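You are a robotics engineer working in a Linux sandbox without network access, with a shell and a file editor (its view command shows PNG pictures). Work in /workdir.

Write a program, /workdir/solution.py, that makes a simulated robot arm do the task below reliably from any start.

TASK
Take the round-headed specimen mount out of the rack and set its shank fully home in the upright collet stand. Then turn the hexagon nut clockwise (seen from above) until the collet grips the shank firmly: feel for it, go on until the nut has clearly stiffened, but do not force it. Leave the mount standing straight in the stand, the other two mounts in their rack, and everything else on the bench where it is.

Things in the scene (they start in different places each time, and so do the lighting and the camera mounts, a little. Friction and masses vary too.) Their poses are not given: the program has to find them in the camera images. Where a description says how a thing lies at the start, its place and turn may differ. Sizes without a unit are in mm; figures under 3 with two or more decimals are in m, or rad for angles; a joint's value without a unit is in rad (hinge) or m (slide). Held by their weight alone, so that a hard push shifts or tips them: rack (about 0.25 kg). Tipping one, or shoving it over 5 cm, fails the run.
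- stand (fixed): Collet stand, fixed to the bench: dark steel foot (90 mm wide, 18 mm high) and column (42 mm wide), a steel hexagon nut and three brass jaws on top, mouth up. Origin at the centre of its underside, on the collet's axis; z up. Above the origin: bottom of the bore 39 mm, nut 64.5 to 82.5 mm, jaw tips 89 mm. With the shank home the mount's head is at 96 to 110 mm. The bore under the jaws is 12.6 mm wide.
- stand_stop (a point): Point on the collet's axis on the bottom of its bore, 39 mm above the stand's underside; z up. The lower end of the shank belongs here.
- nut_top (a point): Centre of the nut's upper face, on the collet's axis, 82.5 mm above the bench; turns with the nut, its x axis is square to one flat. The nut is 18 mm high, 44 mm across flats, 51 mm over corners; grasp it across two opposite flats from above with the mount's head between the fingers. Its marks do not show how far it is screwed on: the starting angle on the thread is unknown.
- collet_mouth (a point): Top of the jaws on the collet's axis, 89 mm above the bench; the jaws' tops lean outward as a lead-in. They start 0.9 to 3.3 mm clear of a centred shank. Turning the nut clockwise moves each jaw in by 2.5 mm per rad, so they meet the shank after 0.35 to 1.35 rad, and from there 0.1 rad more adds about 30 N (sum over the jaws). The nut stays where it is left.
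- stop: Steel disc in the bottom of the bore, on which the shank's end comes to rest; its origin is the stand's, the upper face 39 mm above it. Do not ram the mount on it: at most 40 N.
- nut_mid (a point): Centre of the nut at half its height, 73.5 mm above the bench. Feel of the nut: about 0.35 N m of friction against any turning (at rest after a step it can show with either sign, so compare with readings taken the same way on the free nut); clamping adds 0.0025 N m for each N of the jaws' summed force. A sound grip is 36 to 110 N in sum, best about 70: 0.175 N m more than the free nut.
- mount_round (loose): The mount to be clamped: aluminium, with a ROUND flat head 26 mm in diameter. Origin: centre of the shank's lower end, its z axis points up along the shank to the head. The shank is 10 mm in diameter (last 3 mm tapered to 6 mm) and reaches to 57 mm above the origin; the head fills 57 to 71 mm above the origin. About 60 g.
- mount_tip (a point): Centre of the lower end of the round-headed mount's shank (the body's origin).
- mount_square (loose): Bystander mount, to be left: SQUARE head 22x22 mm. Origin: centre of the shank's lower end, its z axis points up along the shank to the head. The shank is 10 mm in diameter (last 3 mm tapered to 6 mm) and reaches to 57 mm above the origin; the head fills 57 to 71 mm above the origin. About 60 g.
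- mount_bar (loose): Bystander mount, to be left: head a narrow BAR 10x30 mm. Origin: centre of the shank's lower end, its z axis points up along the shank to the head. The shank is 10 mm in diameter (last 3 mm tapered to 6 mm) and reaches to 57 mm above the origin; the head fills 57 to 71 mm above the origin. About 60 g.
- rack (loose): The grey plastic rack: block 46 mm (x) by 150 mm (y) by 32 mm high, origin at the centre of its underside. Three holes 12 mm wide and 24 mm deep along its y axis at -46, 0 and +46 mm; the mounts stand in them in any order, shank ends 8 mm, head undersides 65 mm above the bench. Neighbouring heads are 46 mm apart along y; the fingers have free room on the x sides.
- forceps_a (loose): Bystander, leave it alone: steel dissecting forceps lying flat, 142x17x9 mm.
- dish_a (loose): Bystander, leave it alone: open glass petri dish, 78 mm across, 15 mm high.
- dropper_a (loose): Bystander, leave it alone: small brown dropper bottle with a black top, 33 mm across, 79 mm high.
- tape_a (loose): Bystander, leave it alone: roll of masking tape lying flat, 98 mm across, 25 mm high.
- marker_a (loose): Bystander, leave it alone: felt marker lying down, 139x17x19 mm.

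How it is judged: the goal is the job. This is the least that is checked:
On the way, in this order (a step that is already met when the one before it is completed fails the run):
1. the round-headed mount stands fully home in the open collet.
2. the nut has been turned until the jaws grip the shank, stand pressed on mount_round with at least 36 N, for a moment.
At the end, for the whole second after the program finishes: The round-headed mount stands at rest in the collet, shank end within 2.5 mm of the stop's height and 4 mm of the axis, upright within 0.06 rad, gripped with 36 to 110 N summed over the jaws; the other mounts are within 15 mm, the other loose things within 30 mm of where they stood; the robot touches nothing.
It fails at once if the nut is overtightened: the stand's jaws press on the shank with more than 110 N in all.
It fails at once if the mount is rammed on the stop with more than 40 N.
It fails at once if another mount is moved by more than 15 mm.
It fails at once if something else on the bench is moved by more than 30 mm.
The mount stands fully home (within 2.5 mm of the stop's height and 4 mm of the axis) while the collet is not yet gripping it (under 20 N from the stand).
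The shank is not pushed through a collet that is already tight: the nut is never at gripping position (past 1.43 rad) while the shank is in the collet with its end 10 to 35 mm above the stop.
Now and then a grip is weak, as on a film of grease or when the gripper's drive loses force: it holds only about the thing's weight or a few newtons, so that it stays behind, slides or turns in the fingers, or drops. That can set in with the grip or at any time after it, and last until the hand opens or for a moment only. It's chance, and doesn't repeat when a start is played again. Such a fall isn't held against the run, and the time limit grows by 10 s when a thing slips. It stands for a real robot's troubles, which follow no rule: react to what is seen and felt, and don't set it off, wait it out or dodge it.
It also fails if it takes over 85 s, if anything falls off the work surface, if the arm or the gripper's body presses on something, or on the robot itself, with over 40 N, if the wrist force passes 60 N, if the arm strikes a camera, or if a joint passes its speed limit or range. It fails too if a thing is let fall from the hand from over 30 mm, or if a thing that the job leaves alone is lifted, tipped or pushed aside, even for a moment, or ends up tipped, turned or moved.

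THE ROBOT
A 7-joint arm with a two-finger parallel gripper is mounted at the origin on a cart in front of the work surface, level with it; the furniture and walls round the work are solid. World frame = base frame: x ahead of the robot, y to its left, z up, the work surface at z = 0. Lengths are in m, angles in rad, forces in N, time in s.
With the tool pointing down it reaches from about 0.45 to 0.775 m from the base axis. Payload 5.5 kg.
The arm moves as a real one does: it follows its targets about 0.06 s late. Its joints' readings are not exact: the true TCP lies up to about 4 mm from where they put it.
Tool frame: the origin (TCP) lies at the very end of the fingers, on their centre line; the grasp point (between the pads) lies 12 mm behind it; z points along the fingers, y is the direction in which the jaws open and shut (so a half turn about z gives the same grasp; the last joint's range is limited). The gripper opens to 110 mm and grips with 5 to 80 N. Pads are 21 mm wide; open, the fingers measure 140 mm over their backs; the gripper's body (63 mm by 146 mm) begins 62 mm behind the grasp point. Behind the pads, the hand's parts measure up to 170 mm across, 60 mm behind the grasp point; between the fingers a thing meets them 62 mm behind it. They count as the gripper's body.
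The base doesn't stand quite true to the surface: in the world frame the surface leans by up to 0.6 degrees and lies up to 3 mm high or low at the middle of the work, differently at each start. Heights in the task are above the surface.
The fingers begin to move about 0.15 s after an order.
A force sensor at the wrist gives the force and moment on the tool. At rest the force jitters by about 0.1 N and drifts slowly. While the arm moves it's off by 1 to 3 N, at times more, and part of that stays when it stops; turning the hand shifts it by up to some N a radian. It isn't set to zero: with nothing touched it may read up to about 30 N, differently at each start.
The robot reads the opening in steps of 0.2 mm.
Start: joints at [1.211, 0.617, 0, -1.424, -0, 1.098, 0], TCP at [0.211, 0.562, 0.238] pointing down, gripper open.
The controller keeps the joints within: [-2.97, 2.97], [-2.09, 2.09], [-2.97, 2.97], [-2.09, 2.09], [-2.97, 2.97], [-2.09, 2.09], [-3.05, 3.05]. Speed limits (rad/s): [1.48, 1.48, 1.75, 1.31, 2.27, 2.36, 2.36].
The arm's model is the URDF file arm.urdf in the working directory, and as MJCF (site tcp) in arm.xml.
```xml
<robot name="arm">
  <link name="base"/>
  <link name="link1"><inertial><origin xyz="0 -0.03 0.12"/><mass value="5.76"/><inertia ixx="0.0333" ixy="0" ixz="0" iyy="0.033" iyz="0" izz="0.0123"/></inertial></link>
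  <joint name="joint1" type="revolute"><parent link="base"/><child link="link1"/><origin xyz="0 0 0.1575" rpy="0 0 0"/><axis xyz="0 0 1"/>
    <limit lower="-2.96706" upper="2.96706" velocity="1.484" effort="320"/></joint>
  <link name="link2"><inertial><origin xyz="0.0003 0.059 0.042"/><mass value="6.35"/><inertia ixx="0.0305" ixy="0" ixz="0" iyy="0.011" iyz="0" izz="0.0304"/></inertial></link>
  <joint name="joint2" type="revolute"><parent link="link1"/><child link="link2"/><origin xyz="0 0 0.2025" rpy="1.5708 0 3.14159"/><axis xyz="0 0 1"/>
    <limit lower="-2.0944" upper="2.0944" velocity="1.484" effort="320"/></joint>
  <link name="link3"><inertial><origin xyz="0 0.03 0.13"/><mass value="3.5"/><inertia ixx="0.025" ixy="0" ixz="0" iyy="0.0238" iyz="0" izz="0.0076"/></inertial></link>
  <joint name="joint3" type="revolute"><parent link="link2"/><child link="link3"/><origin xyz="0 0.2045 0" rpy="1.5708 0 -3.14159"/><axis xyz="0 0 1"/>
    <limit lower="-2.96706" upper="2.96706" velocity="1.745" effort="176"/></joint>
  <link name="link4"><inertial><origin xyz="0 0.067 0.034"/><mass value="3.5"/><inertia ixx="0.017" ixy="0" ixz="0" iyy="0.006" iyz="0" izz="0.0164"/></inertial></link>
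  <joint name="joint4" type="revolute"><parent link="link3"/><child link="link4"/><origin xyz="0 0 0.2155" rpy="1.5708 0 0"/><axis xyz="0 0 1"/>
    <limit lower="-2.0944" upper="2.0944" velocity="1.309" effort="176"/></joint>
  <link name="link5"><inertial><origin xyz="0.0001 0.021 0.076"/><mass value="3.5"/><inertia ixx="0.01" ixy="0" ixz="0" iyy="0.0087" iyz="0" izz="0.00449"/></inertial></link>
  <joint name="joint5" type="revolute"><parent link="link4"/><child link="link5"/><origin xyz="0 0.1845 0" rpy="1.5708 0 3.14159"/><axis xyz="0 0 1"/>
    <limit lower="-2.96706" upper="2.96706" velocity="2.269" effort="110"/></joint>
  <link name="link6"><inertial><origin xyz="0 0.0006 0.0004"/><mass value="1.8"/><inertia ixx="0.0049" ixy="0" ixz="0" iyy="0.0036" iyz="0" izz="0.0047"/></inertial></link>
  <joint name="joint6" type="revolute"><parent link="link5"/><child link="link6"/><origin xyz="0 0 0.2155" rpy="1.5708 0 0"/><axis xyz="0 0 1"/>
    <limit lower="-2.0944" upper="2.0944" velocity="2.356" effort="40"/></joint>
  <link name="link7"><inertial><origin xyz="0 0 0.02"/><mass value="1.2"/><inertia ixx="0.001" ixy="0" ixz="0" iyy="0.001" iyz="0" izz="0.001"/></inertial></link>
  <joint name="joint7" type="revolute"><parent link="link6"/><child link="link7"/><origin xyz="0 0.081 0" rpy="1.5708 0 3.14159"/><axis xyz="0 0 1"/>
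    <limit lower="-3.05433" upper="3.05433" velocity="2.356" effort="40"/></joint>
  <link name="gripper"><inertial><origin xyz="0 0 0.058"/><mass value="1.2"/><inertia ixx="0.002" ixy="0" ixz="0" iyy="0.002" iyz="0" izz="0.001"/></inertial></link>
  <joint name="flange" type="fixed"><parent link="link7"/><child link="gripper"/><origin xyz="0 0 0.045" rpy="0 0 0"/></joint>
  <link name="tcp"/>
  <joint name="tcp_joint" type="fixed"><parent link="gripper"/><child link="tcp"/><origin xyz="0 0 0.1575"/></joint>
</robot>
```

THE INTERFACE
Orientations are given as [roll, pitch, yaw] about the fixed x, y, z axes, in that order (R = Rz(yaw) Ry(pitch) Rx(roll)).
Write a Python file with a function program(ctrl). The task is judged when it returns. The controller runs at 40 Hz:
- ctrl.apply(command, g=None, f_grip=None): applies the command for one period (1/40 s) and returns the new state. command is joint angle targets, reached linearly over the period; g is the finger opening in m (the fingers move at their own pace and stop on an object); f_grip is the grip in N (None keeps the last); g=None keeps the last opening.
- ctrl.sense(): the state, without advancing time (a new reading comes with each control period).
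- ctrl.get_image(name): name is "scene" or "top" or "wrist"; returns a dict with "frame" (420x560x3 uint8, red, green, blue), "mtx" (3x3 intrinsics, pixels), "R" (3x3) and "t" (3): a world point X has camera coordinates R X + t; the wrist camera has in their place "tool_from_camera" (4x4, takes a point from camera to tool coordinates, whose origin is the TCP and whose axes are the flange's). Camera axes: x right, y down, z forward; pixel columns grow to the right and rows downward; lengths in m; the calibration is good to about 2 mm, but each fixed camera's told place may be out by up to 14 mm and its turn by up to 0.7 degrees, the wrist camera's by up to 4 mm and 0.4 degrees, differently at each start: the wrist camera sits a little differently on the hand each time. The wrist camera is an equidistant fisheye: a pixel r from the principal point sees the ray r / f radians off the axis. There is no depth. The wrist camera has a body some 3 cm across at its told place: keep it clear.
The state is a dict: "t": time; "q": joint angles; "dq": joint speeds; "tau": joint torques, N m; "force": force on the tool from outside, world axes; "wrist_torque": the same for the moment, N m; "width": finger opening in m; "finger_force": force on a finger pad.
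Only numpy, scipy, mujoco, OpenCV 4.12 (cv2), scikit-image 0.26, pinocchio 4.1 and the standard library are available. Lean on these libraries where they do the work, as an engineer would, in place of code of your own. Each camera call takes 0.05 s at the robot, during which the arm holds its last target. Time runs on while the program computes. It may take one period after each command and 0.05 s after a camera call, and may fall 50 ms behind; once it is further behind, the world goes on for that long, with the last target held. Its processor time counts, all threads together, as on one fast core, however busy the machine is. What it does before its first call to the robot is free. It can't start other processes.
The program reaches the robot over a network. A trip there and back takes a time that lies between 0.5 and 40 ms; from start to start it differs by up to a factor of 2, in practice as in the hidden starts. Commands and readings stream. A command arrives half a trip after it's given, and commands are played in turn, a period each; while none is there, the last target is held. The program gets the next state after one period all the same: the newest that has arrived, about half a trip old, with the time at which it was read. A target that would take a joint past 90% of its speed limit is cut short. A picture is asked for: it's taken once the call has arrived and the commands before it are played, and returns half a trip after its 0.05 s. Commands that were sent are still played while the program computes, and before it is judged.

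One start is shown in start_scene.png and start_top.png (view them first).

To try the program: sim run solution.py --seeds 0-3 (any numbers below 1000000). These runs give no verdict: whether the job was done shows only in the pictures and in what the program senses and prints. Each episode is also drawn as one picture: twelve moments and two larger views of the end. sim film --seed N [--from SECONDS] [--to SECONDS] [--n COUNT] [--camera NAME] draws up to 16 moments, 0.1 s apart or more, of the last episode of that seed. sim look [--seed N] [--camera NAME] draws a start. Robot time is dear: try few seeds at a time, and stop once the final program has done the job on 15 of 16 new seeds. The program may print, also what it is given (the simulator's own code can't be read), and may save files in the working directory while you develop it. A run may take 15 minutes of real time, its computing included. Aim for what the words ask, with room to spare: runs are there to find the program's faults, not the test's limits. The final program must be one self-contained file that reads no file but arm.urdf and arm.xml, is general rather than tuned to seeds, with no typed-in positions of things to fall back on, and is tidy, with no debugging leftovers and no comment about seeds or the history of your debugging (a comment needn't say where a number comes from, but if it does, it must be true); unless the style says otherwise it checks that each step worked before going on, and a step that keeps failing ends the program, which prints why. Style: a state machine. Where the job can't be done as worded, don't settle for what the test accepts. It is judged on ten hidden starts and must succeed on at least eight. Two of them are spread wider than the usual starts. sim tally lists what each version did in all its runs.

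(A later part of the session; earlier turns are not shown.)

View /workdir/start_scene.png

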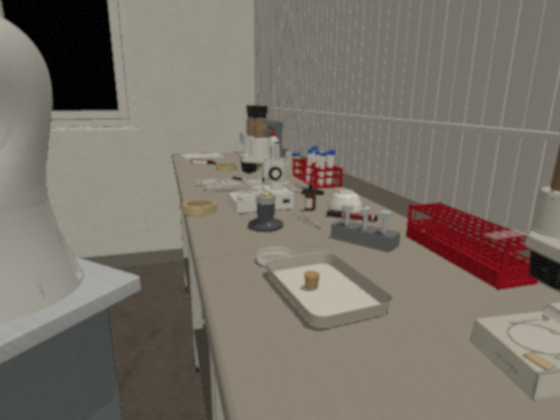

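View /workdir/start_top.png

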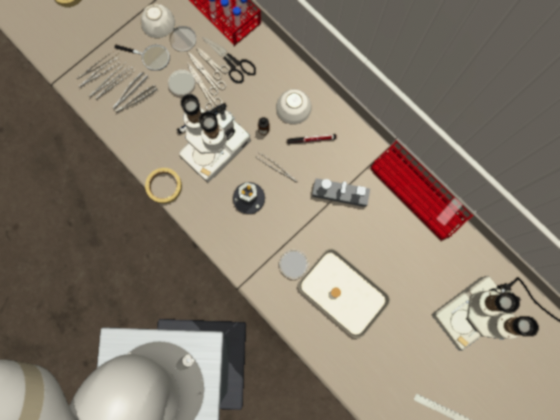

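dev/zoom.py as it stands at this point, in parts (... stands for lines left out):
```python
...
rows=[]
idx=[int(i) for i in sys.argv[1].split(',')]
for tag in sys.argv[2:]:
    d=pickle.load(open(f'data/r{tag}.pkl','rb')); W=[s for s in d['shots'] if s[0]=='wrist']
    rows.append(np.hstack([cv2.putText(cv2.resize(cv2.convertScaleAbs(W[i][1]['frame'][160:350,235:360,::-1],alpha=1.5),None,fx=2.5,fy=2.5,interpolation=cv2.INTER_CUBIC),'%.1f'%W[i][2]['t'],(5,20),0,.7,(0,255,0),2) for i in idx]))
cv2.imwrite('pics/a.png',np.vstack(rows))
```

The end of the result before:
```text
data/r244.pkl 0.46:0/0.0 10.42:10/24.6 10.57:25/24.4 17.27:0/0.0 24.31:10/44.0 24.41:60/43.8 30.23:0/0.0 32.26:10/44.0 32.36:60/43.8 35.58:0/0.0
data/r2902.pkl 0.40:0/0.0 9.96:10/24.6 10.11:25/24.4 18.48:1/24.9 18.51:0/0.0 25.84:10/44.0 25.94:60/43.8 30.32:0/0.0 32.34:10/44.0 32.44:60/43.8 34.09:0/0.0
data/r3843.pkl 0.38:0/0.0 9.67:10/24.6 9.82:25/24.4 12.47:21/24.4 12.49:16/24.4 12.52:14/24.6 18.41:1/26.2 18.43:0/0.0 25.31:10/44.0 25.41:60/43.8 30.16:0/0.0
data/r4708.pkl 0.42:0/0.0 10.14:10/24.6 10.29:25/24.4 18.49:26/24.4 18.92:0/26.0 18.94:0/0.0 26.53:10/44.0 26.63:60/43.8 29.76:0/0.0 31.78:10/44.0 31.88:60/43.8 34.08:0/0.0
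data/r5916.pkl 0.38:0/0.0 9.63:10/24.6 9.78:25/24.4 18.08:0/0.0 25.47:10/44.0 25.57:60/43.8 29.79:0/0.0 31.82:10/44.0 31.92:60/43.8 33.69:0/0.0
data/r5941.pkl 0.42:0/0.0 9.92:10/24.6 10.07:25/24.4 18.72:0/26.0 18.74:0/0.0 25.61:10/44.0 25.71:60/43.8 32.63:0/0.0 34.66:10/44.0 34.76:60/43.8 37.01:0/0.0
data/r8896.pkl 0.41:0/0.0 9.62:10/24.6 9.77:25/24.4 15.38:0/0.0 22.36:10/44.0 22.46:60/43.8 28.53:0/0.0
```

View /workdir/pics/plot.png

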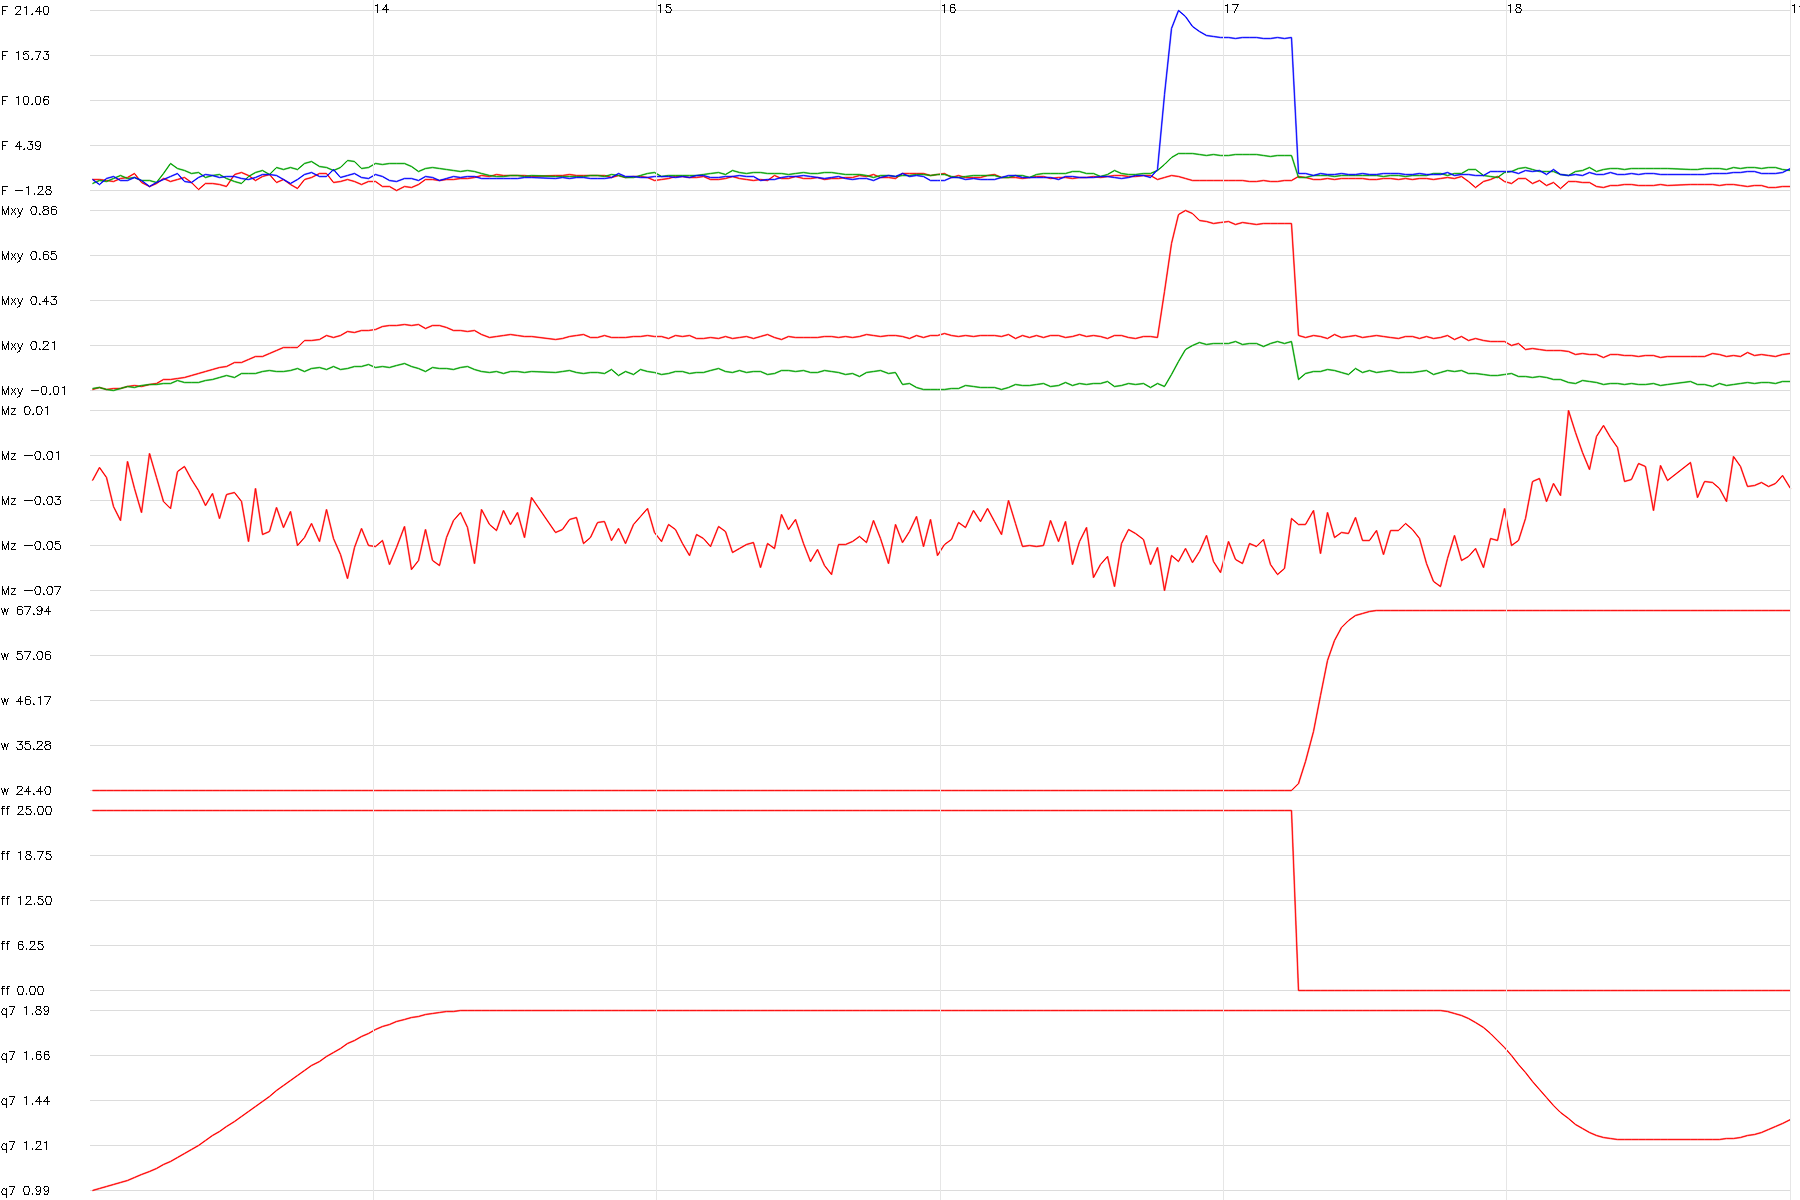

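```bash
cd /workdir; cp solution.py dev/v1.py; python - <<'E'
s=open('solution.py').read()
head=s[:s.index('# ---------------------------------------------------------------- the job')]
def rep(a,b):
    global head
    assert head.count(a)==1,a
    head=head.replace(a,b)
rep('''OPEN = 0.110
''','''OPEN, AROUND_NUT, AROUND_HEAD = 0.110, 0.068, 0.050
GRASP_DEPTH = 0.012
''')
rep('''HEAD_Z = 0.064
NUT_WIDTH, HEAD_WIDTH, FLAT = 0.044, 0.0255, np.pi / 3
''','''HEAD_Z = 0.064
NUT_GRASP_Z = 0.067         # the fingertips end above the column
TRAVEL_Z = 0.16             # a hanging shank clears the collet and the other mounts
NUT_WIDTH, HEAD_WIDTH, FLAT = 0.044, 0.025, np.pi / 3
''')
rep('''HEAD_GRIP, NUT_GRIP = 25.0, 60.0
CLAMP_TORQUE = 0.175        # N m over the free nut
TURN_RATE = 0.2             # rad/s
''','''LIGHT_GRIP, HEAD_GRIP, NUT_GRIP = 8.0, 25.0, 60.0
CLAMP_TORQUE = 0.175        # N m over the free nut
BRAKING_TORQUE = 0.02       # N m that the clamp still adds while the wrist stops
TURN_RATE = 0.2             # rad/s
FREE_TURN, MOST_TURN = 0.3, 1.75    # rad: the jaws cannot touch before, and must grip by
''')
rep('''STROKE_END, STROKE_MIDDLE = -3.0, -2.3
''','''STROKE_END = -3.0
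STROKE_START = STROKE_END + FREE_TURN + FLAT
STROKE_MIDDLE = (STROKE_START + STROKE_END) / 2
''')
rep('''def rotvec_of(R):''','''def pitch(angle):
    return pose(rotvec=(0, angle, 0))


def wrap(angle):
    return (angle + np.pi) % (2 * np.pi) - np.pi


def rotvec_of(R):''')
rep('''spin(heading) @ pose(rotvec=(0, np.pi, 0))''','''spin(heading) @ pitch(np.pi)''')
rep('''inv = np.linalg.inv

''','''def head_of(mount):
    return transform(mount, np.array([0, 0, HEAD_Z]))


def by_head(head, turn):
    """Pose of a mount that is turned so and has its head's centre there."""
    return pose(head) @ turn @ up(-HEAD_Z)


def swing_of(held):
    """How far the held mount's shank is swung from the tool's axis towards the camera."""
    return np.arctan2(held[0, 2], -held[2, 2])


def in_hand(head, swing):
    """Tool coordinates of a mount that lies between the pads."""
    return by_head((head[0], 0, head[2]), pitch(np.pi - swing))

''')
rep('''from scipy.optimize''','''from numpy.linalg import inv
from scipy.optimize''')
rep('''        return np.where(rate < 0, t, 0).max(1) < np.where(rate > 0, t, 1).min(1)
''','''        return np.where(rate < 0, t, 0).max(1) < np.where(rate > 0, t, 1).min(1)

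    def clearance(self, X):
        """A lower bound on the distance to the nearest of the points X; negative if one is inside."""
        return (X @ self.normals.T - self.offsets).max(1).min()
''')
rep('''MOUNT = [ROUND, ngon(16, 0.005, 0.003, 0.057)]
''','''SHANK = ngon(16, 0.005, 0.003, 0.057)
MOUNT = [ROUND, SHANK]
STAND_BULK = [FOOT, ngon(12, 0.026, 0, NUT_TOP), ngon(12, 0.016, 0, MOUTH_Z)]
OTHER_MOUNT_BULK = [ngon(12, 0.016, 0.057, 0.071), SHANK]
''')
rep('''    return [*fingers, box(-0.034, 0.034, -0.09, 0.09, -0.1, -0.069)]
''','''    return [*fingers, box(-0.034, 0.034, -0.09, 0.09, -0.1, -0.069)]


def hand_points(width):
    """Points throughout the fingers, the gripper's body and the camera, in tool coordinates."""
    def block(*spans):
        axes = [np.linspace(a, b, int((b - a) / 0.008) + 2) for a, b in spans]
        return np.array(list(itertools.product(*axes)))

    w = width / 2
    return np.vstack([*[block((-0.011, 0.011), (y, y + 0.015), (-0.072, 0)) for y in (w, -w - 0.015)],
                      block((-0.032, 0.032), (-0.073, 0.073), (-0.11, -0.073)),
                      block((-0.1, -0.06), (-0.012, 0.028), (-0.158, -0.118))])
''')
rep('''    def find_rack(self, stand):
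        """A plain grey oblong with three bright spots in a row above it."""''','''    def find_racks(self, stand):
        """The likeliest places of a plain grey oblong with three bright spots in a row above it."""''')
rep('''        return max(found, key=lambda f: f[0])
''','''        distinct = []
        for score, T in sorted(found, key=lambda f: -f[0]):
            if all(np.linalg.norm(T[:2, 3] - other[:2, 3]) > 0.02 for _, other in distinct):
                distinct.append((score, T))
        return distinct[:4]
''')
rep('''    def outline(self, fix''','''    def keep_changes(self, before):
        """Forget the edges that an earlier picture from the same pose had; returns what changed."""
        change = abs(cv2.GaussianBlur(np.log((self.image + 10) / (before.image + 10)), (0, 0), 1.0))
        changed = np.float32(change.max(2) > 0.08)
        near = cv2.dilate(changed, np.ones((5, 5)))[..., None]
        self.gx, self.gy = self.gx * near, self.gy * near
        return changed

    def outline(self, fix''')
rep('''        z = least_squares(lambda z: np.concatenate([*errors(z), z]), z,
                          loss="cauchy", f_scale=reach / 4, max_nfev=6).x
''','''        def residuals(z):
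            scale, error = reach / 4, np.concatenate([[], *errors(z)])
            return np.r_[np.sign(error) * scale * np.sqrt(np.log1p((error / scale) ** 2)), z]

        z = least_squares(residuals, z, max_nfev=6).x
''')
a=head.index('def fit_mount'); b=head.index('# ---------------------------------------------------------------- arm')
head=head[:a]+'''def fit_mount(views, fix, guess, pivot, sigma, screens=()):
    """Shift the round mount and tilt it about the point pivot above its tip: (share that fits, pose)."""
    def model(x):
        return fix, [(guess @ up(pivot) @ pose(x[:3], (*x[3:], 0)) @ up(-pivot), MOUNT)]

    x, (share,) = fit(views, model, sigma, (4, 3, 2), screens)
    return share, model(x)[1][0][0]


def find_standing(views, fix, socket, screens):
    """The round mount with its tip at the socket, leaning as it may: (share that fits, pose)."""
    _, upright = search(views, fix, [ROUND], [socket], grid(0.009, 0.001))
    x, y, _ = (inv(socket) @ upright)[:3, 3] / HEAD_Z
    guess = socket @ pose(rotvec=(-y, x, 0))
    return fit_mount(views, fix, guess, 0, [0.0005, 0.0005, 0.002, 0.03, 0.03], screens)


def find_held(view, fix, held):
    """The mount between the pads, which may have slid or swung: (share that fits, tool coordinates)."""
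    swings = swing_of(held) + np.arange(-8, 9) * 0.04
    slides = grid(0.014, 0.001)[:, [0, 2, 1]] @ view.tool[:3, :3].T
    _, moved = search([view], fix, MOUNT, [view.tool @ in_hand(head_of(held), a) for a in swings], slides)
    sigma = [0.001, 0.0002, 0.001, 0.002, 0.03]
    kept, moved = (fit_mount([view], fix, guess, HEAD_Z, sigma) for guess in (view.tool @ held, moved))
    share, mount = moved if moved[0] > kept[0] + 0.08 else kept
    held = inv(view.tool) @ mount
    return share, in_hand(head_of(held), swing_of(held))


def find_fallen(views, earlier, fix, centre, screens):
    """The round mount lying where the views differ from the earlier ones: (share seen, pose)."""
    places = centre + grid(0.3, 0.005) + (0, 0, 0.012)
    change = np.zeros(len(places))
    for view, before in zip(views, earlier):
        changed = cv2.GaussianBlur(view.keep_changes(before), (0, 0), 6)
        change += sample(changed, view.pixels(transform(inv(view.told_camera @ fix), places))[None])[0]
    spots = []
    for _ in range(4):
        spots.append(places[change.argmax()])
        change[np.linalg.norm(places - spots[-1], axis=1) < 0.035] = 0
    best = (0.0, None)
    # Flat on the bench, then with the shank or the head propped on something.
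    for lift, slope in ((0, 0.15), (0, -0.15), (0.012, 0.35), (0.032, 0.65), (0.032, 0.15)):
        turns = [spin(a) @ pitch(slope - np.pi / 2) for a in np.arange(36) * np.pi / 18]
        for spot in spots:
            poses = [by_head(spot + (0, 0, lift), turn) for turn in turns]
            best = max(best, search(views, fix, MOUNT, poses, grid(0.03, 0.003), screens), key=lambda f: f[0])
        if best[0] > 0.5:
            break
    return best


'''+head[b:]
rep('JOINT_LIMITS - 0.02','JOINT_LIMITS - 0.005')
rep('''    def solve(self, T, q):''','''    def seed_for(self, T):
        """Joint angles from which ik finds a downward pose with the wrist untwisted."""
        bearing = np.arctan2(T[1, 3], T[0, 3])
        return np.array([bearing, 0.8, 0, -1.7, 0, 0.7, wrap(bearing - yaw_of(T) - np.pi)])

    def solve(self, T, q):''')
rep('''    def fingers(self, width, force=None, wait=True):
        self.step(self.q, g=width, f_grip=force)
        if wait:
            self.rest(0.25)
            self.wait_for_fingers()

    def wait_for_fingers(self):
        for _ in range(30):''','''    def fingers(self, width, force=None):
        """Order an opening and wait until the fingers have stopped."""
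        self.step(self.q, g=width, f_grip=force)
        self.rest(0.2)
        for _ in range(30):''')
rep('''    def line(self, start, T, q):
        turn, shift = rotvec_of(T[:3, :3] @ start[:3, :3].T), T[:3, 3] - start[:3, 3]
        path = [q]
        for share in np.linspace(0, 1, 21)[1:]:
            between = pose(start[:3, 3] + share * shift, share * turn)
            between[:3, :3] = between[:3, :3] @ start[:3, :3]
            path.append(self.solve(between, path[-1]))
        return path
''','''    def trace(self, poses, seconds, guard):
        path = [self.q]
        for T in poses:
            path.append(self.solve(T, path[-1]))
        return self.follow(path, seconds, guard)
''')
rep('''        seconds = 0.25 + np.linalg.norm(T[:3, 3] - start[:3, 3]) / speed
        return self.follow(self.line(start, T, self.q), seconds, guard)
''','''        turn, shift = rotvec_of(start[:3, :3].T @ T[:3, :3]), T[:3, 3] - start[:3, 3]
        line = [pose(s * shift) @ start @ pose(rotvec=s * turn) for s in np.linspace(0.05, 1, 20)]
        return self.trace(line, 0.25 + np.linalg.norm(shift) / speed, guard)
''')
rep('''    def look(self):''','''    def swing_to(self, T):
        self.swing(self.solve(T, self.seed_for(T)))

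    def rise(self, height):
        self.move(up(max(0, height - self.target[2, 3])) @ self.target)

    def look(self):''')
job='''# ---------------------------------------------------------------- the job

class Job:
    """State machine: each state is a method that checks its own work and returns the next state."""
    MOST_VISITS = {"grip_nut": 7, "turn_nut": 7, "aim": 6, "insert": 6}

    def __init__(self, ctrl):
        self.arm = Arm(ctrl)
        self.visits = collections.Counter()
        self.fix = np.eye(4)        # correction to the wrist camera's told pose
        self.stand = None           # its x axis is square to a flat of the nut
        self.racks = []             # the top camera's guesses
        self.rack = None
        self.hole = None            # where the round mount stood
        self.other_holes = []
        self.mount = None           # where the round mount was last seen at rest
        self.held = None            # the round mount in tool coordinates
        self.views = []             # the bench before anything was moved
        self.bias = None            # the free hand's wrench, a polynomial in the heading
        self.zero = None            # the sensor's drift since then
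        self.heading = None
        self.turned = 0.0
        self.free_torques = []

    def run(self):
        state = self.survey
        while state:
            name = state.__name__
            self.visits[name] += 1
            if self.visits[name] > self.MOST_VISITS.get(name, 4):
                raise Failure(f"the step '{name}' keeps failing")
            state = state()

    def note(self, text):
        print(f"{self.arm.state['t']:5.1f} s  {text}")

    def holding(self):
        return abs(self.arm.width - HEAD_WIDTH) < 0.002

    def screens(self):
        return [(self.stand, STAND), (self.rack, RACK)]

    # ---- finding things

    def survey(self):
        """Find stand and rack roughly, from above."""
        plan = Plan(self.arm.ctrl.get_image("top"))
        score, self.stand = plan.find_stand()
        if score < 0.1:
            self.note("the top camera shows no stand")
            return self.survey
        self.racks = plan.find_racks(self.stand)
        return self.approach

    def approach(self):
        """Swing round to the stand, high and close to the base."""
        arm, bearing = self.arm, self.arm.q[0]
        arm.swing_to(spin(bearing) @ pointing_down((0.46, 0, 0.32), 0))
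        bearing = np.arctan2(self.stand[1, 3], self.stand[0, 3])
        arm.swing_to(spin(bearing) @ pointing_down((0.46, 0, 0.32), STROKE_END + 0.3 - bearing))
        return self.locate

    def locate(self):
        """Measure stand, rack and the wrist camera's own pose from close by."""
        arm, fix = self.arm, self.fix
        aside = 0.15 * self.visits["locate"]        # another try sees other shadows
        arm.move(over(self.stand, 0.21, STROKE_END + aside))
        views = [arm.look()]
        score, stand = search(views, fix, [FOOT, ngon(24, 0.0235, NUT_BOTTOM, NUT_TOP)],
                              [self.stand], grid(0.044, 0.002))
        if score < 0.4:
            self.note("the wrist camera shows no stand")
            return self.locate
        arm.move(over(stand, 0.135, STROKE_MIDDLE + aside - 0.1))
        views.append(arm.look())
        _, stand = search(views[1:], fix, STAND, [stand @ spin(a) for a in np.arange(12) * FLAT / 12],
                          grid(0.008, 0.001))

        def find_rack(views, guess):
            return search(views, fix, RACK, [guess @ spin(a) for a in np.arange(-4, 5) * 0.04], grid(0.016, 0.002))

        top_error = pose(stand[:3, 3] - self.stand[:3, 3])
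        racks = [(score, *find_rack(views[:1], top_error @ guess)) for score, guess in self.racks]
        rack = max(racks, key=lambda r: r[0] + r[1])[2]
        arm.move(over(rack, 0.135, yaw_of(rack) - np.pi / 2 - aside + 0.15))
        views.append(arm.look())
        _, rack = find_rack(views[2:], rack)

        def model(x):
            def placed(T, move):
                return pose(T[:3, 3] + move[:3], (*x[6:8], 0)) @ spin(yaw_of(T) + move[3])
            return pose(x[:3], x[3:6]), [(placed(stand, x[8:12]), STAND), (placed(rack, x[12:]), RACK)]

        sigma = [0.004] * 3 + [0.005] * 3 + [0.006] * 2 + [0.01, 0.01, 0.01, 0.2] * 2
        x, shares = fit(views, model, sigma, (10, 6, 3, 2), with_pads=True)
        self.note(f"stand and rack measured, {shares[0]:.0%} and {shares[1]:.0%} of their edges fit")
        if shares.min() < 0.55:
            return self.locate
        self.fix, ((self.stand, _), (self.rack, _)) = model(x)
        self.views = views
        return self.identify

    def identify(self):
        """Find which hole holds the round head."""
        views = self.views[1:]
        holes = [self.rack @ pose((0, y, HOLE_Z)) for y in HOLES]
        heads = ((ROUND, [0]), (SQUARE, np.arange(8) * np.pi / 16), (BAR, np.arange(16) * np.pi / 16))
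        scores = np.array([[search(views, self.fix, [head], [hole @ spin(a) for a in turns], grid(0.004, 0.001))[0]
                            for hole in holes] for head, turns in heads])
        totals = [max(scores[range(3), order].sum() for order in itertools.permutations(range(3)) if order[0] == k)
                  for k in range(3)]
        _, second, best = np.argsort(totals)
        margin = totals[best] - totals[second]
        self.note(f"the round head fits hole {best + 1} best, by {margin:.2f}")
        if margin < 0.15:
            self.arm.move(over(self.rack, 0.12, yaw_of(self.rack) - np.pi / 2 - 0.2 * len(views)))
            self.views.append(self.arm.look())
            return self.identify
        self.hole = self.mount = holes.pop(best)
        self.other_holes = holes
        return self.pick

    # ---- moving the mount

    def grasp(self, tool):
        """Come down on the head and grip it; False if that did not work."""
        arm = self.arm
        if not arm.try_move(tool, speed=0.05, guard=6.0):
            self.note("the fingers met something on the way to the head")
            return False
        arm.fingers(0.0, LIGHT_GRIP)
        if not self.holding():
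            self.note(f"the fingers closed to {arm.width * 1000:.1f} mm, not on the round head")
            return False
        arm.fingers(0.0, HEAD_GRIP)
        held = inv(arm.tool) @ self.mount
        self.held = in_hand(head_of(held), swing_of(held))
        return True

    def pick(self):
        """Draw the standing mount out of its hole."""
        arm, heading = self.arm, yaw_of(self.rack) - np.pi / 2
        arm.fingers(AROUND_HEAD)
        arm.move(pointing_down(head_of(self.mount) + (0, 0, 0.03), heading))
        share, self.mount = find_standing([arm.look()], self.fix, self.mount, self.screens())
        if share < 0.45 or not self.grasp(pointing_down(head_of(self.mount) - (0, 0, GRASP_DEPTH), heading)):
            return self.find_mount
        arm.move(self.rack @ up(TRAVEL_Z - arm.target[2, 3]) @ inv(self.rack) @ arm.target, speed=0.11)
        return self.carry if self.holding() else self.find_mount

    def carry(self):
        self.arm.swing_to(over(self.stand, TRAVEL_Z, STROKE_MIDDLE))
        return self.aim

    def aim(self):
        """See how the mount sits in the fingers and line its shank up over the collet."""
        arm = self.arm
        view = arm.look()
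        if not self.holding():
            return self.find_mount
        share, held = find_held(view, self.fix, self.held)
        if share < 0.55:
            self.note("the mount does not show clearly in the hand")
            arm.move(over(self.stand, TRAVEL_Z + 0.01 * self.visits["aim"], STROKE_MIDDLE) @ pose((-0.03, 0, 0)))
            return self.aim
        slide = np.linalg.norm(head_of(held) - head_of(self.held))
        self.note(f"in the hand the mount has slid {slide * 1000:.1f} mm and hangs {swing_of(held):.2f} rad off")
        self.held = held
        upright = self.stand @ spin(STROKE_MIDDLE - yaw_of(self.stand))
        arm.move(upright @ up(MOUTH_Z + 0.004) @ inv(held), speed=0.1)
        return self.insert

    def insert(self):
        """Lower the shank into the collet, yielding sideways, until it meets the stop."""
        arm, axis = self.arm, self.stand[:3, 2]
        free, target = arm.rest(0.15), arm.target
        for _ in range(round(8 / DT)):
            height = (inv(self.stand) @ arm.tool @ self.held)[2, 3] - STOP_Z
            force = (arm.wrench - free)[:3]
            push = force @ axis
            if push > 4.0 or height < -0.003 or not self.holding():
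                break
            speed = np.clip(3 * (height - 0.004), 0.005, 0.02)
            target[:3, 3] += DT * (0.001 * deadband(force - push * axis, 1.0) - speed * axis)
            arm.servo(target)
        if not self.holding():
            return self.find_mount
        self.note(f"the shank stopped {height * 1000:.1f} mm above the stop, pushed with {push:.1f} N")
        if height > 0.015:
            arm.move(up(TRAVEL_Z - target[2, 3]) @ target, speed=0.08)
            return self.aim
        arm.fingers(AROUND_NUT)
        return self.check_seat

    def see_seat(self, views):
        """The mount in the stand's coordinates if it stands home in the collet, else None."""
        share, mount = find_standing(views, self.fix, self.stand @ up(STOP_Z), self.screens())
        seat = inv(self.stand) @ mount
        self.note(f"mount in the collet: {share:.0%} of its edges fit, {(seat[2, 3] - STOP_Z) * 1000:.1f} mm "
                  f"above the stop, leaning {np.arccos(seat[2, 2]):.3f} rad")
        return seat if share > 0.5 and abs(seat[2, 3] - STOP_Z) < 0.0025 else None

    def look_from(self, *headings):
        self.arm.move(over(self.stand, 0.12, headings[0]))
        views = [self.arm.look()]
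        for heading in headings[1:]:
            self.arm.move(over(self.stand, 0.12, heading))
            views.append(self.arm.look())
        return views

    def check_seat(self):
        self.arm.rise(0.12)
        seat = self.see_seat(self.look_from(STROKE_START, STROKE_END))
        return self.find_mount if seat is None else self.learn_bias

    # ---- getting a lost mount back

    def find_mount(self):
        """Take the first pictures again and see where the mount has gone."""
        arm = self.arm
        self.note("looking for the mount")
        arm.fingers(AROUND_HEAD if arm.width > 0.02 else 0.02)
        arm.rise(0.135)
        arm.fingers(OPEN)
        earlier, views = self.views[2::-1], []
        for before in earlier:
            arm.swing_to(before.tool)
            views.append(arm.look())
        sockets = (self.hole, self.stand @ up(STOP_Z), self.stand @ up(NUT_BOTTOM))
        found = [find_standing(views, self.fix, socket, self.screens()) for socket in sockets]
        best = int(np.argmax([share for share, _ in found]))
        if found[best][0] > 0.55:
            self.note(f"the mount stands {('in the rack', 'in the collet', 'high in the collet')[best]}")
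            self.mount = found[best][1]
            arm.fingers(AROUND_NUT)
            return self.check_seat if best == 1 else self.pick
        centre = (self.stand[:3, 3] + self.rack[:3, 3]) / 2
        share, self.mount = find_fallen(views, earlier, self.fix, centre, self.screens())
        if share < 0.3:
            raise Failure("the mount has fallen and is nowhere to be seen")
        self.note(f"the mount lies at {head_of(self.mount).round(3)} {share:.2f}")
        return self.pick_fallen

    def plan_fallen_grasp(self, opening):
        """A tool pose across the lying head, camera on the shank's side, clear of stand and rack."""
        head, shank = head_of(self.mount), -self.mount[:3, 2]
        bearing = np.arctan2(head[1], head[0])
        heading = bearing - np.clip(wrap(bearing - np.arctan2(shank[1], shank[0])), -3.0, 3.0)
        things = [(self.stand, STAND_BULK), (self.rack, RACK), *[(h, OTHER_MOUNT_BULK) for h in self.other_holes]]
        points = hand_points(opening)
        for depth, lean, along in itertools.product((0.009, 0.005), (0, -0.3, -0.6, 0.3), (0, 0.004, -0.004)):
            tool = pose(head) @ spin(heading) @ pitch(lean) @ pointing_down((along, 0, -depth), 0)
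            swept = np.vstack([transform(up(z) @ tool, points) for z in (0, 0.02, 0.04)])
            room = min(part.clearance(transform(inv(T), swept)) for T, parts in things for part in parts)
            room = min(room, transform(inv(self.stand), swept)[:, 2].min())
            if room > 0.001 and self.arm.ik(tool, self.arm.seed_for(tool)) is not None:
                return tool
        raise Failure("the fallen mount lies where the fingers cannot get round its head")

    def pick_fallen(self):
        """Measure the lying mount from two sides and lift it by its head."""
        arm, opening, views = self.arm, 0.033, []
        for heading in (STROKE_MIDDLE - 0.4, STROKE_MIDDLE + 1.0):
            arm.swing_to(pointing_down(head_of(self.mount) * (1, 1, 0) + (0, 0, 0.12), heading))
            views.append(arm.look())
        turns = [self.mount @ up(HEAD_Z) @ pose(rotvec=r) @ up(-HEAD_Z) for r in grid(0.18, 0.06)]
        shifts = np.vstack([grid(0.006, 0.0015) + (0, 0, z) for z in (-0.004, 0, 0.004, 0.008)])
        _, guess = search(views, self.fix, MOUNT, turns, shifts, self.screens())
        share, self.mount = fit_mount(views, self.fix, guess, HEAD_Z, [0.003] * 3 + [0.1] * 2, self.screens())
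        self.note(f"fallen mount measured, {share:.0%} of its edges fit {self.mount[:3,2:].T.round(4).tolist()}")
        if share < 0.45:
            return self.find_mount
        tool = self.plan_fallen_grasp(opening)
        arm.swing_to(up(0.11) @ tool)
        arm.fingers(opening)
        if not (arm.try_move(up(0.025) @ tool, speed=0.1, guard=8.0) and self.grasp(tool)):
            arm.fingers(opening)
            return self.find_mount
        arm.rise(TRAVEL_Z)
        return self.stand_up if self.holding() else self.find_mount

    def stand_up(self):
        """Swing the shank into line with the fingers by leaning its tip on a flat of the nut."""
        arm, head, swing = self.arm, head_of(self.held), swing_of(self.held)
        first = STROKE_MIDDLE + 0.35
        heading = first + (yaw_of(self.stand) - first) % FLAT
        tip = self.stand @ spin(heading - yaw_of(self.stand)) @ pose((-NUT_WIDTH / 2 - 0.005, 0, 0.07))
        slant = min(swing, 0.7)

        def tool(left, back=0.0, above=0.0):
            return tip @ pose((-back, 0, above)) @ pitch(-slant * left) @ inv(in_hand(head, swing * left))

        arm.swing_to(tool(1, 0.01, 0.05))
        arm.move(tool(1, 0.01), speed=0.1)
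        if not self.holding():
            return self.find_mount
        arm.fingers(0.0, LIGHT_GRIP)
        arm.move(tool(1), speed=0.03)
        arm.trace([tool(left) for left in np.linspace(0.95, 0, 20)], 2.5, 12.0)
        arm.fingers(0.0, HEAD_GRIP)
        self.held = in_hand(head, 0)
        arm.move(tool(0, 0.005, 0.04))
        return self.carry if self.holding() else self.find_mount

    # ---- tightening

    def at_nut(self, heading):
        return over(self.stand, NUT_GRASP_Z, heading)

    def load(self, wrench):
        return wrench - self.zero - np.polyval(self.bias, self.heading)

    def learn_bias(self):
        """Turn the open hand round the nut, to learn how the sensor shifts with the heading."""
        arm = self.arm
        if not arm.try_move(self.at_nut(STROKE_END), speed=0.1, guard=8.0):
            self.note("the fingers met something on the way to the nut")
            return self.check_seat
        headings, readings = np.linspace(STROKE_END, STROKE_START, 100), []
        for heading in headings:
            arm.servo(self.at_nut(heading))
            readings.append(arm.wrench)
        self.bias = np.polyfit(headings, readings, 2)
        return self.grip_nut

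    def on_flats(self):
        return abs(self.arm.width - NUT_WIDTH) < 0.0008

    def grip_nut(self):
        """Close on two flats, as they lie when the heading points at a corner."""
        arm = self.arm
        self.heading = STROKE_START - (STROKE_START - yaw_of(self.stand) - FLAT / 2) % FLAT
        arm.move(self.at_nut(self.heading))
        self.zero = arm.rest(0.4) - np.polyval(self.bias, self.heading)
        arm.fingers(0.0, LIGHT_GRIP)
        for _ in range(round(2 / DT)):
            if np.linalg.norm(self.load(arm.wrench)[:2]) < 3.0:
                break
            self.yield_to_nut()
        if abs(arm.width - NUT_WIDTH) < 0.002:
            arm.fingers(0.0, NUT_GRIP)
            if self.on_flats():
                return self.turn_nut
        self.note(f"the fingers closed to {arm.width * 1000:.1f} mm, not on the nut's flats")
        return self.find_nut

    def yield_to_nut(self):
        """One period at the present heading, drifting to where the nut pushes the hand."""
        self.stand[:2, 3] += DT * 0.0002 * deadband(self.load(self.arm.wrench)[:2], 1.5)
        self.arm.servo(self.at_nut(self.heading))

    def turn_nut(self):
        """One clockwise stroke, cut short when the nut has stiffened or the grip gives."""
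        arm, torques, rise = self.arm, [], 0.0
        while self.heading > STROKE_END and rise < CLAMP_TORQUE - BRAKING_TORQUE:
            self.heading -= TURN_RATE * DT
            self.turned += TURN_RATE * DT
            self.stand = self.stand @ spin(-TURN_RATE * DT)
            self.yield_to_nut()
            if not self.on_flats():
                self.note("the fingers gave way on the nut")
                return self.find_nut
            torques.append(self.load(arm.wrench)[3:] @ self.stand[:3, 2])
            if len(torques) > 8 and len(self.free_torques) < (FREE_TURN - 0.08) / (TURN_RATE * DT):
                self.free_torques.append(torques[-1])
            elif len(torques) > 8:
                rise = np.mean(torques[-4:]) - np.median(self.free_torques)
            if self.turned > MOST_TURN or torques[-1] > 0.75:
                raise Failure("the nut does not feel as it should")
        arm.rest(0.15)
        arm.fingers(AROUND_NUT)
        self.note(f"nut turned {self.turned:.2f} rad, {rise:.3f} N m stiffer than its free "
                  f"{np.median(self.free_torques):.3f} N m")
        return self.grip_nut if rise < CLAMP_TORQUE - BRAKING_TORQUE else self.verify

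    def find_nut(self):
        """Let go and see how the nut's flats lie now."""
        arm = self.arm
        arm.fingers(AROUND_NUT)
        views = self.look_from(self.heading)
        screens = [(self.stand @ up(STOP_Z), MOUNT)]
        _, guess = search(views, self.fix, [NUT], [self.stand @ spin(a) for a in np.arange(-12, 12) * FLAT / 24],
                          grid(0.002, 0.001), screens)
        guess[:3, 3] = self.stand[:3, 3]
        (turn,), (share,) = fit(views, lambda x: (self.fix, [(guess @ spin(x[0]), [NUT])]), [0.1], (3, 2), screens)
        if share < 0.4:
            self.heading = STROKE_START - 0.4 * self.visits["find_nut"]
            return self.find_nut
        self.turned -= wrap(yaw_of(guess) + turn - yaw_of(self.stand))
        self.stand = guess @ spin(turn)
        arm.move(self.at_nut(self.heading), speed=0.1)
        return self.grip_nut

    def verify(self):
        """Leave the stand and check the result."""
        self.arm.rise(0.12)
        aside = 0.15 * self.visits["verify"]
        seat = self.see_seat(self.look_from(STROKE_START - aside, STROKE_END + aside))
        if seat is None or np.arccos(seat[2, 2]) > 0.06:
            return self.verify
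        self.arm.rise(TRAVEL_Z)
        self.note("done: the mount stands clamped in the collet")
        return None


def program(ctrl):
    job = Job(ctrl)
    try:
        job.run()
    except Failure as reason:
        job.note(f"stopped: {reason}")
'''
open('solution.py','w').write(head.replace('import itertools','import collections\nimport itertools')+job)
E
cat > dev/off.py <<'E'
"""Offline: replay the recorded pictures through the perception."""
import sys,pickle,glob,time; sys.path.insert(0,'/workdir')
import numpy as np, solution as S
from solution import *
np.set_printoptions(precision=4,suppress=True,linewidth=200)
class C:
    def __init__(s,d): s.d=d
    def sense(s): return s.d['shots'][0][2]
    def get_image(s,n): return s.d['shots'][0][1]
def load(tag):
    d=pickle.load(open(f'data/r{tag}.pkl','rb')); j=Job(C(d))
    V=[View(im,j.arm.fk(st['q']),st['width']) for n,im,st in d['shots'] if n=='wrist']
    it=iter(V); j.arm.look=lambda:next(it); j.arm.move=lambda *a,**k:None
    j.survey(); j.visits['locate']=1; j.locate(); j.identify()
    return j,V,d
if __name__=='__main__':
  for tag in (5941,244,5916,3843,8896,4708,2902):
    j,V,d=load(tag); print(tag,np.array([r[0] for r in j.racks]),j.stand[:3,2:].T.ravel())
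    sh,m=find_standing(V[3:4],j.fix,j.hole,j.screens()); print(' rack',sh,head_of(np.linalg.inv(j.hole)@m),(np.linalg.inv(j.hole)@m)[:3,3])
    st=next(l[3] for l in d['log'] if l[3]['finger_force']>20); h=np.linalg.inv(j.arm.fk(st['q']))@m; h=in_hand(head_of(h),swing_of(h))
    print(' prior',head_of(h),swing_of(h),h[:3,3])
    for v in V[4:7]:
        sh,k=find_held(v,j.fix,h); print('  held %.2f'%sh,head_of(k),'%.3f'%swing_of(k),k[:3,3])
    j.see_seat(V[7:9]); j.see_seat(V[9:])
E
OMP_NUM_THREADS=1 OPENBLAS_NUM_THREADS=1 python dev/off.py
```

```text
  0.1 s  stand and rack measured, 91% and 85% of their edges fit
  0.1 s  the round head fits hole 1 best, by 0.79
5941 [0.8733 0.3471 0.3245 0.3224] [-0.0051 -0.0013  1.      0.4348 -0.2982  0.0027]
 rack 0.8947368421052632 [0.     0.0004 0.0637] [-0.     -0.     -0.0003]
 prior [ 0.0004  0.     -0.0117] 0.020203652719283156 [-0.0009  0.      0.0523]
  held 0.87 [ 0.0006  0.     -0.012 ] 0.018 [-0.0006  0.      0.052 ]
  held 0.72 [-0.0007  0.     -0.0152] 0.044 [-0.0036  0.      0.0488]
  held 0.93 [ 0.0006  0.     -0.012 ] 0.017 [-0.0005  0.      0.052 ]
  0.1 s  mount in the collet: 90% of its edges fit, 0.7 mm above the stop, leaning 0.009 rad
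  0.1 s  mount in the collet: 91% of its edges fit, -0.7 mm above the stop, leaning 0.010 rad
  0.1 s  stand and rack measured, 95% and 88% of their edges fit
  0.1 s  the round head fits hole 3 best, by 0.57
244 [0.7052 0.4565 0.4011 0.3822] [-0.0043  0.0047  1.      0.4375 -0.1958  0.0001]
 rack 0.8974358974358975 [-0.0001  0.0017  0.0634] [ 0.     -0.     -0.0005]
 prior [ 0.0004  0.     -0.0114] 0.09415891825155377 [-0.0056  0.      0.0524]
  held 0.90 [ 0.0008  0.     -0.0115] 0.078 [-0.0042  0.      0.0523]
  held 0.93 [ 0.0008  0.     -0.0115] 0.074 [-0.0039  0.      0.0524]
  held 0.83 [ 0.0007  0.     -0.0116] 0.079 [-0.0043  0.      0.0522]
  0.1 s  mount in the collet: 81% of its edges fit, 0.3 mm above the stop, leaning 0.117 rad
  0.1 s  mount in the collet: 79% of its edges fit, -1.2 mm above the stop, leaning 0.013 rad
  0.1 s  stand and rack measured, 89% and 81% of their edges fit
  0.1 s  the round head fits hole 1 best, by 0.73
5916 [0.4737 0.333  0.2888 0.2799] [ 0.0031  0.0028  1.      0.4255 -0.158  -0.0009]
 rack 0.47619047619047616 [-0.0005  0.0054  0.0638] [ 0. -0. -0.]
 prior [ 0.0063  0.     -0.0117] 0.09872275402837317 [0.    0.    0.052]
  held 0.70 [ 0.0051  0.     -0.0177] 0.145 [-0.0041  0.      0.0456]
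  held 0.76 [-0.0004  0.     -0.0145] 0.023 [-0.0018  0.      0.0494]
  held 0.61 [ 0.0073  0.     -0.0127] 0.147 [-0.0021  0.      0.0506]
  0.1 s  mount in the collet: 76% of its edges fit, 0.7 mm above the stop, leaning 0.009 rad
  0.1 s  mount in the collet: 94% of its edges fit, 0.0 mm above the stop, leaning 0.008 rad
  0.1 s  stand and rack measured, 96% and 86% of their edges fit
  0.1 s  the round head fits hole 3 best, by 0.53
3843 [0.7775 0.35   0.3136 0.3008] [ 0.0012 -0.0012  1.      0.4692 -0.1878  0.002 ]
 rack 0.9230769230769231 [0.0001 0.0008 0.0628] [ 0.0001 -0.     -0.0012]
 prior [ 0.0005  0.     -0.0109] 0.03213567610470193 [-0.0015  0.      0.0531]
  held 0.90 [ 0.0009  0.     -0.0111] 0.029 [-0.0009  0.      0.0529]
  held 0.88 [ 0.001   0.     -0.0111] 0.032 [-0.001   0.      0.0529]
  held 0.60 [ 0.001   0.     -0.0112] 0.032 [-0.0011  0.      0.0528]
  0.1 s  mount in the collet: 78% of its edges fit, 0.5 mm above the stop, leaning 0.014 rad
  0.1 s  mount in the collet: 88% of its edges fit, -1.2 mm above the stop, leaning 0.016 rad
  0.1 s  stand and rack measured, 94% and 86% of their edges fit
  0.1 s  the round head fits hole 1 best, by 0.63
8896 [0.802  0.3621 0.3607 0.2884] [-0.0082  0.006   0.9999  0.5165 -0.1695 -0.002 ]
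 rack 0.7567567567567568 [0.0001 0.0007 0.0627] [-0.0001 -0.0001 -0.0013]
 prior [ 0.0001  0.     -0.0119] 0.08859906331774614 [-0.0056  0.      0.0519]
  held 0.88 [ 0.0004  0.     -0.0121] 0.088 [-0.0052  0.      0.0516]
  held 0.69 [ 0.0003  0.     -0.0122] 0.082 [-0.005   0.      0.0516]
  held 0.83 [ 0.0004  0.     -0.0122] 0.089 [-0.0053  0.      0.0515]
  0.1 s  mount in the collet: 93% of its edges fit, -0.5 mm above the stop, leaning 0.081 rad
  0.1 s  mount in the collet: 88% of its edges fit, -0.5 mm above the stop, leaning 0.006 rad
  0.1 s  stand and rack measured, 90% and 89% of their edges fit
  0.1 s  the round head fits hole 3 best, by 0.50
4708 [0.9201 0.3167 0.2647 0.2564] [-0.0102  0.0093  0.9999  0.4279 -0.1965  0.0005]
 rack 0.8205128205128205 [-0.0002  0.0021  0.0631] [ 0.0001  0.     -0.0009]
 prior [ 0.0005  0.     -0.0111] 0.03947439276197219 [-0.002   0.      0.0529]
  held 0.90 [ 0.0006  0.     -0.0113] 0.015 [-0.0003  0.      0.0527]
  held 0.90 [ 0.0006  0.     -0.0114] 0.016 [-0.0004  0.      0.0526]
  held 0.88 [ 0.0007  0.     -0.0114] 0.018 [-0.0005  0.      0.0526]
  0.1 s  mount in the collet: 82% of its edges fit, 0.6 mm above the stop, leaning 0.013 rad
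  0.1 s  mount in the collet: 82% of its edges fit, -1.3 mm above the stop, leaning 0.018 rad
  0.1 s  stand and rack measured, 94% and 86% of their edges fit
  0.1 s  the round head fits hole 2 best, by 0.68
2902 [0.7797 0.3074 0.2784 0.2491] [ 0.001  -0.0005  1.      0.5624 -0.2363  0.0004]
 rack 0.9459459459459459 [0.0001 0.0001 0.0634] [ 0.      0.     -0.0006]
 prior [ 0.0003  0.     -0.0115] 0.006375427572689618 [-0.0001  0.      0.0525]
  held 0.93 [ 0.0004  0.     -0.0119] 0.011 [-0.0003  0.      0.0521]
  held 0.71 [ 0.0003  0.     -0.0118] 0.008 [-0.0002  0.      0.0522]
  held 0.78 [ 0.0004  0.     -0.0118] 0.011 [-0.0003  0.      0.0522]
  0.1 s  mount in the collet: 84% of its edges fit, 0.7 mm above the stop, leaning 0.014 rad
  0.1 s  mount in the collet: 91% of its edges fit, -0.1 mm above the stop, leaning 0.006 rad
```

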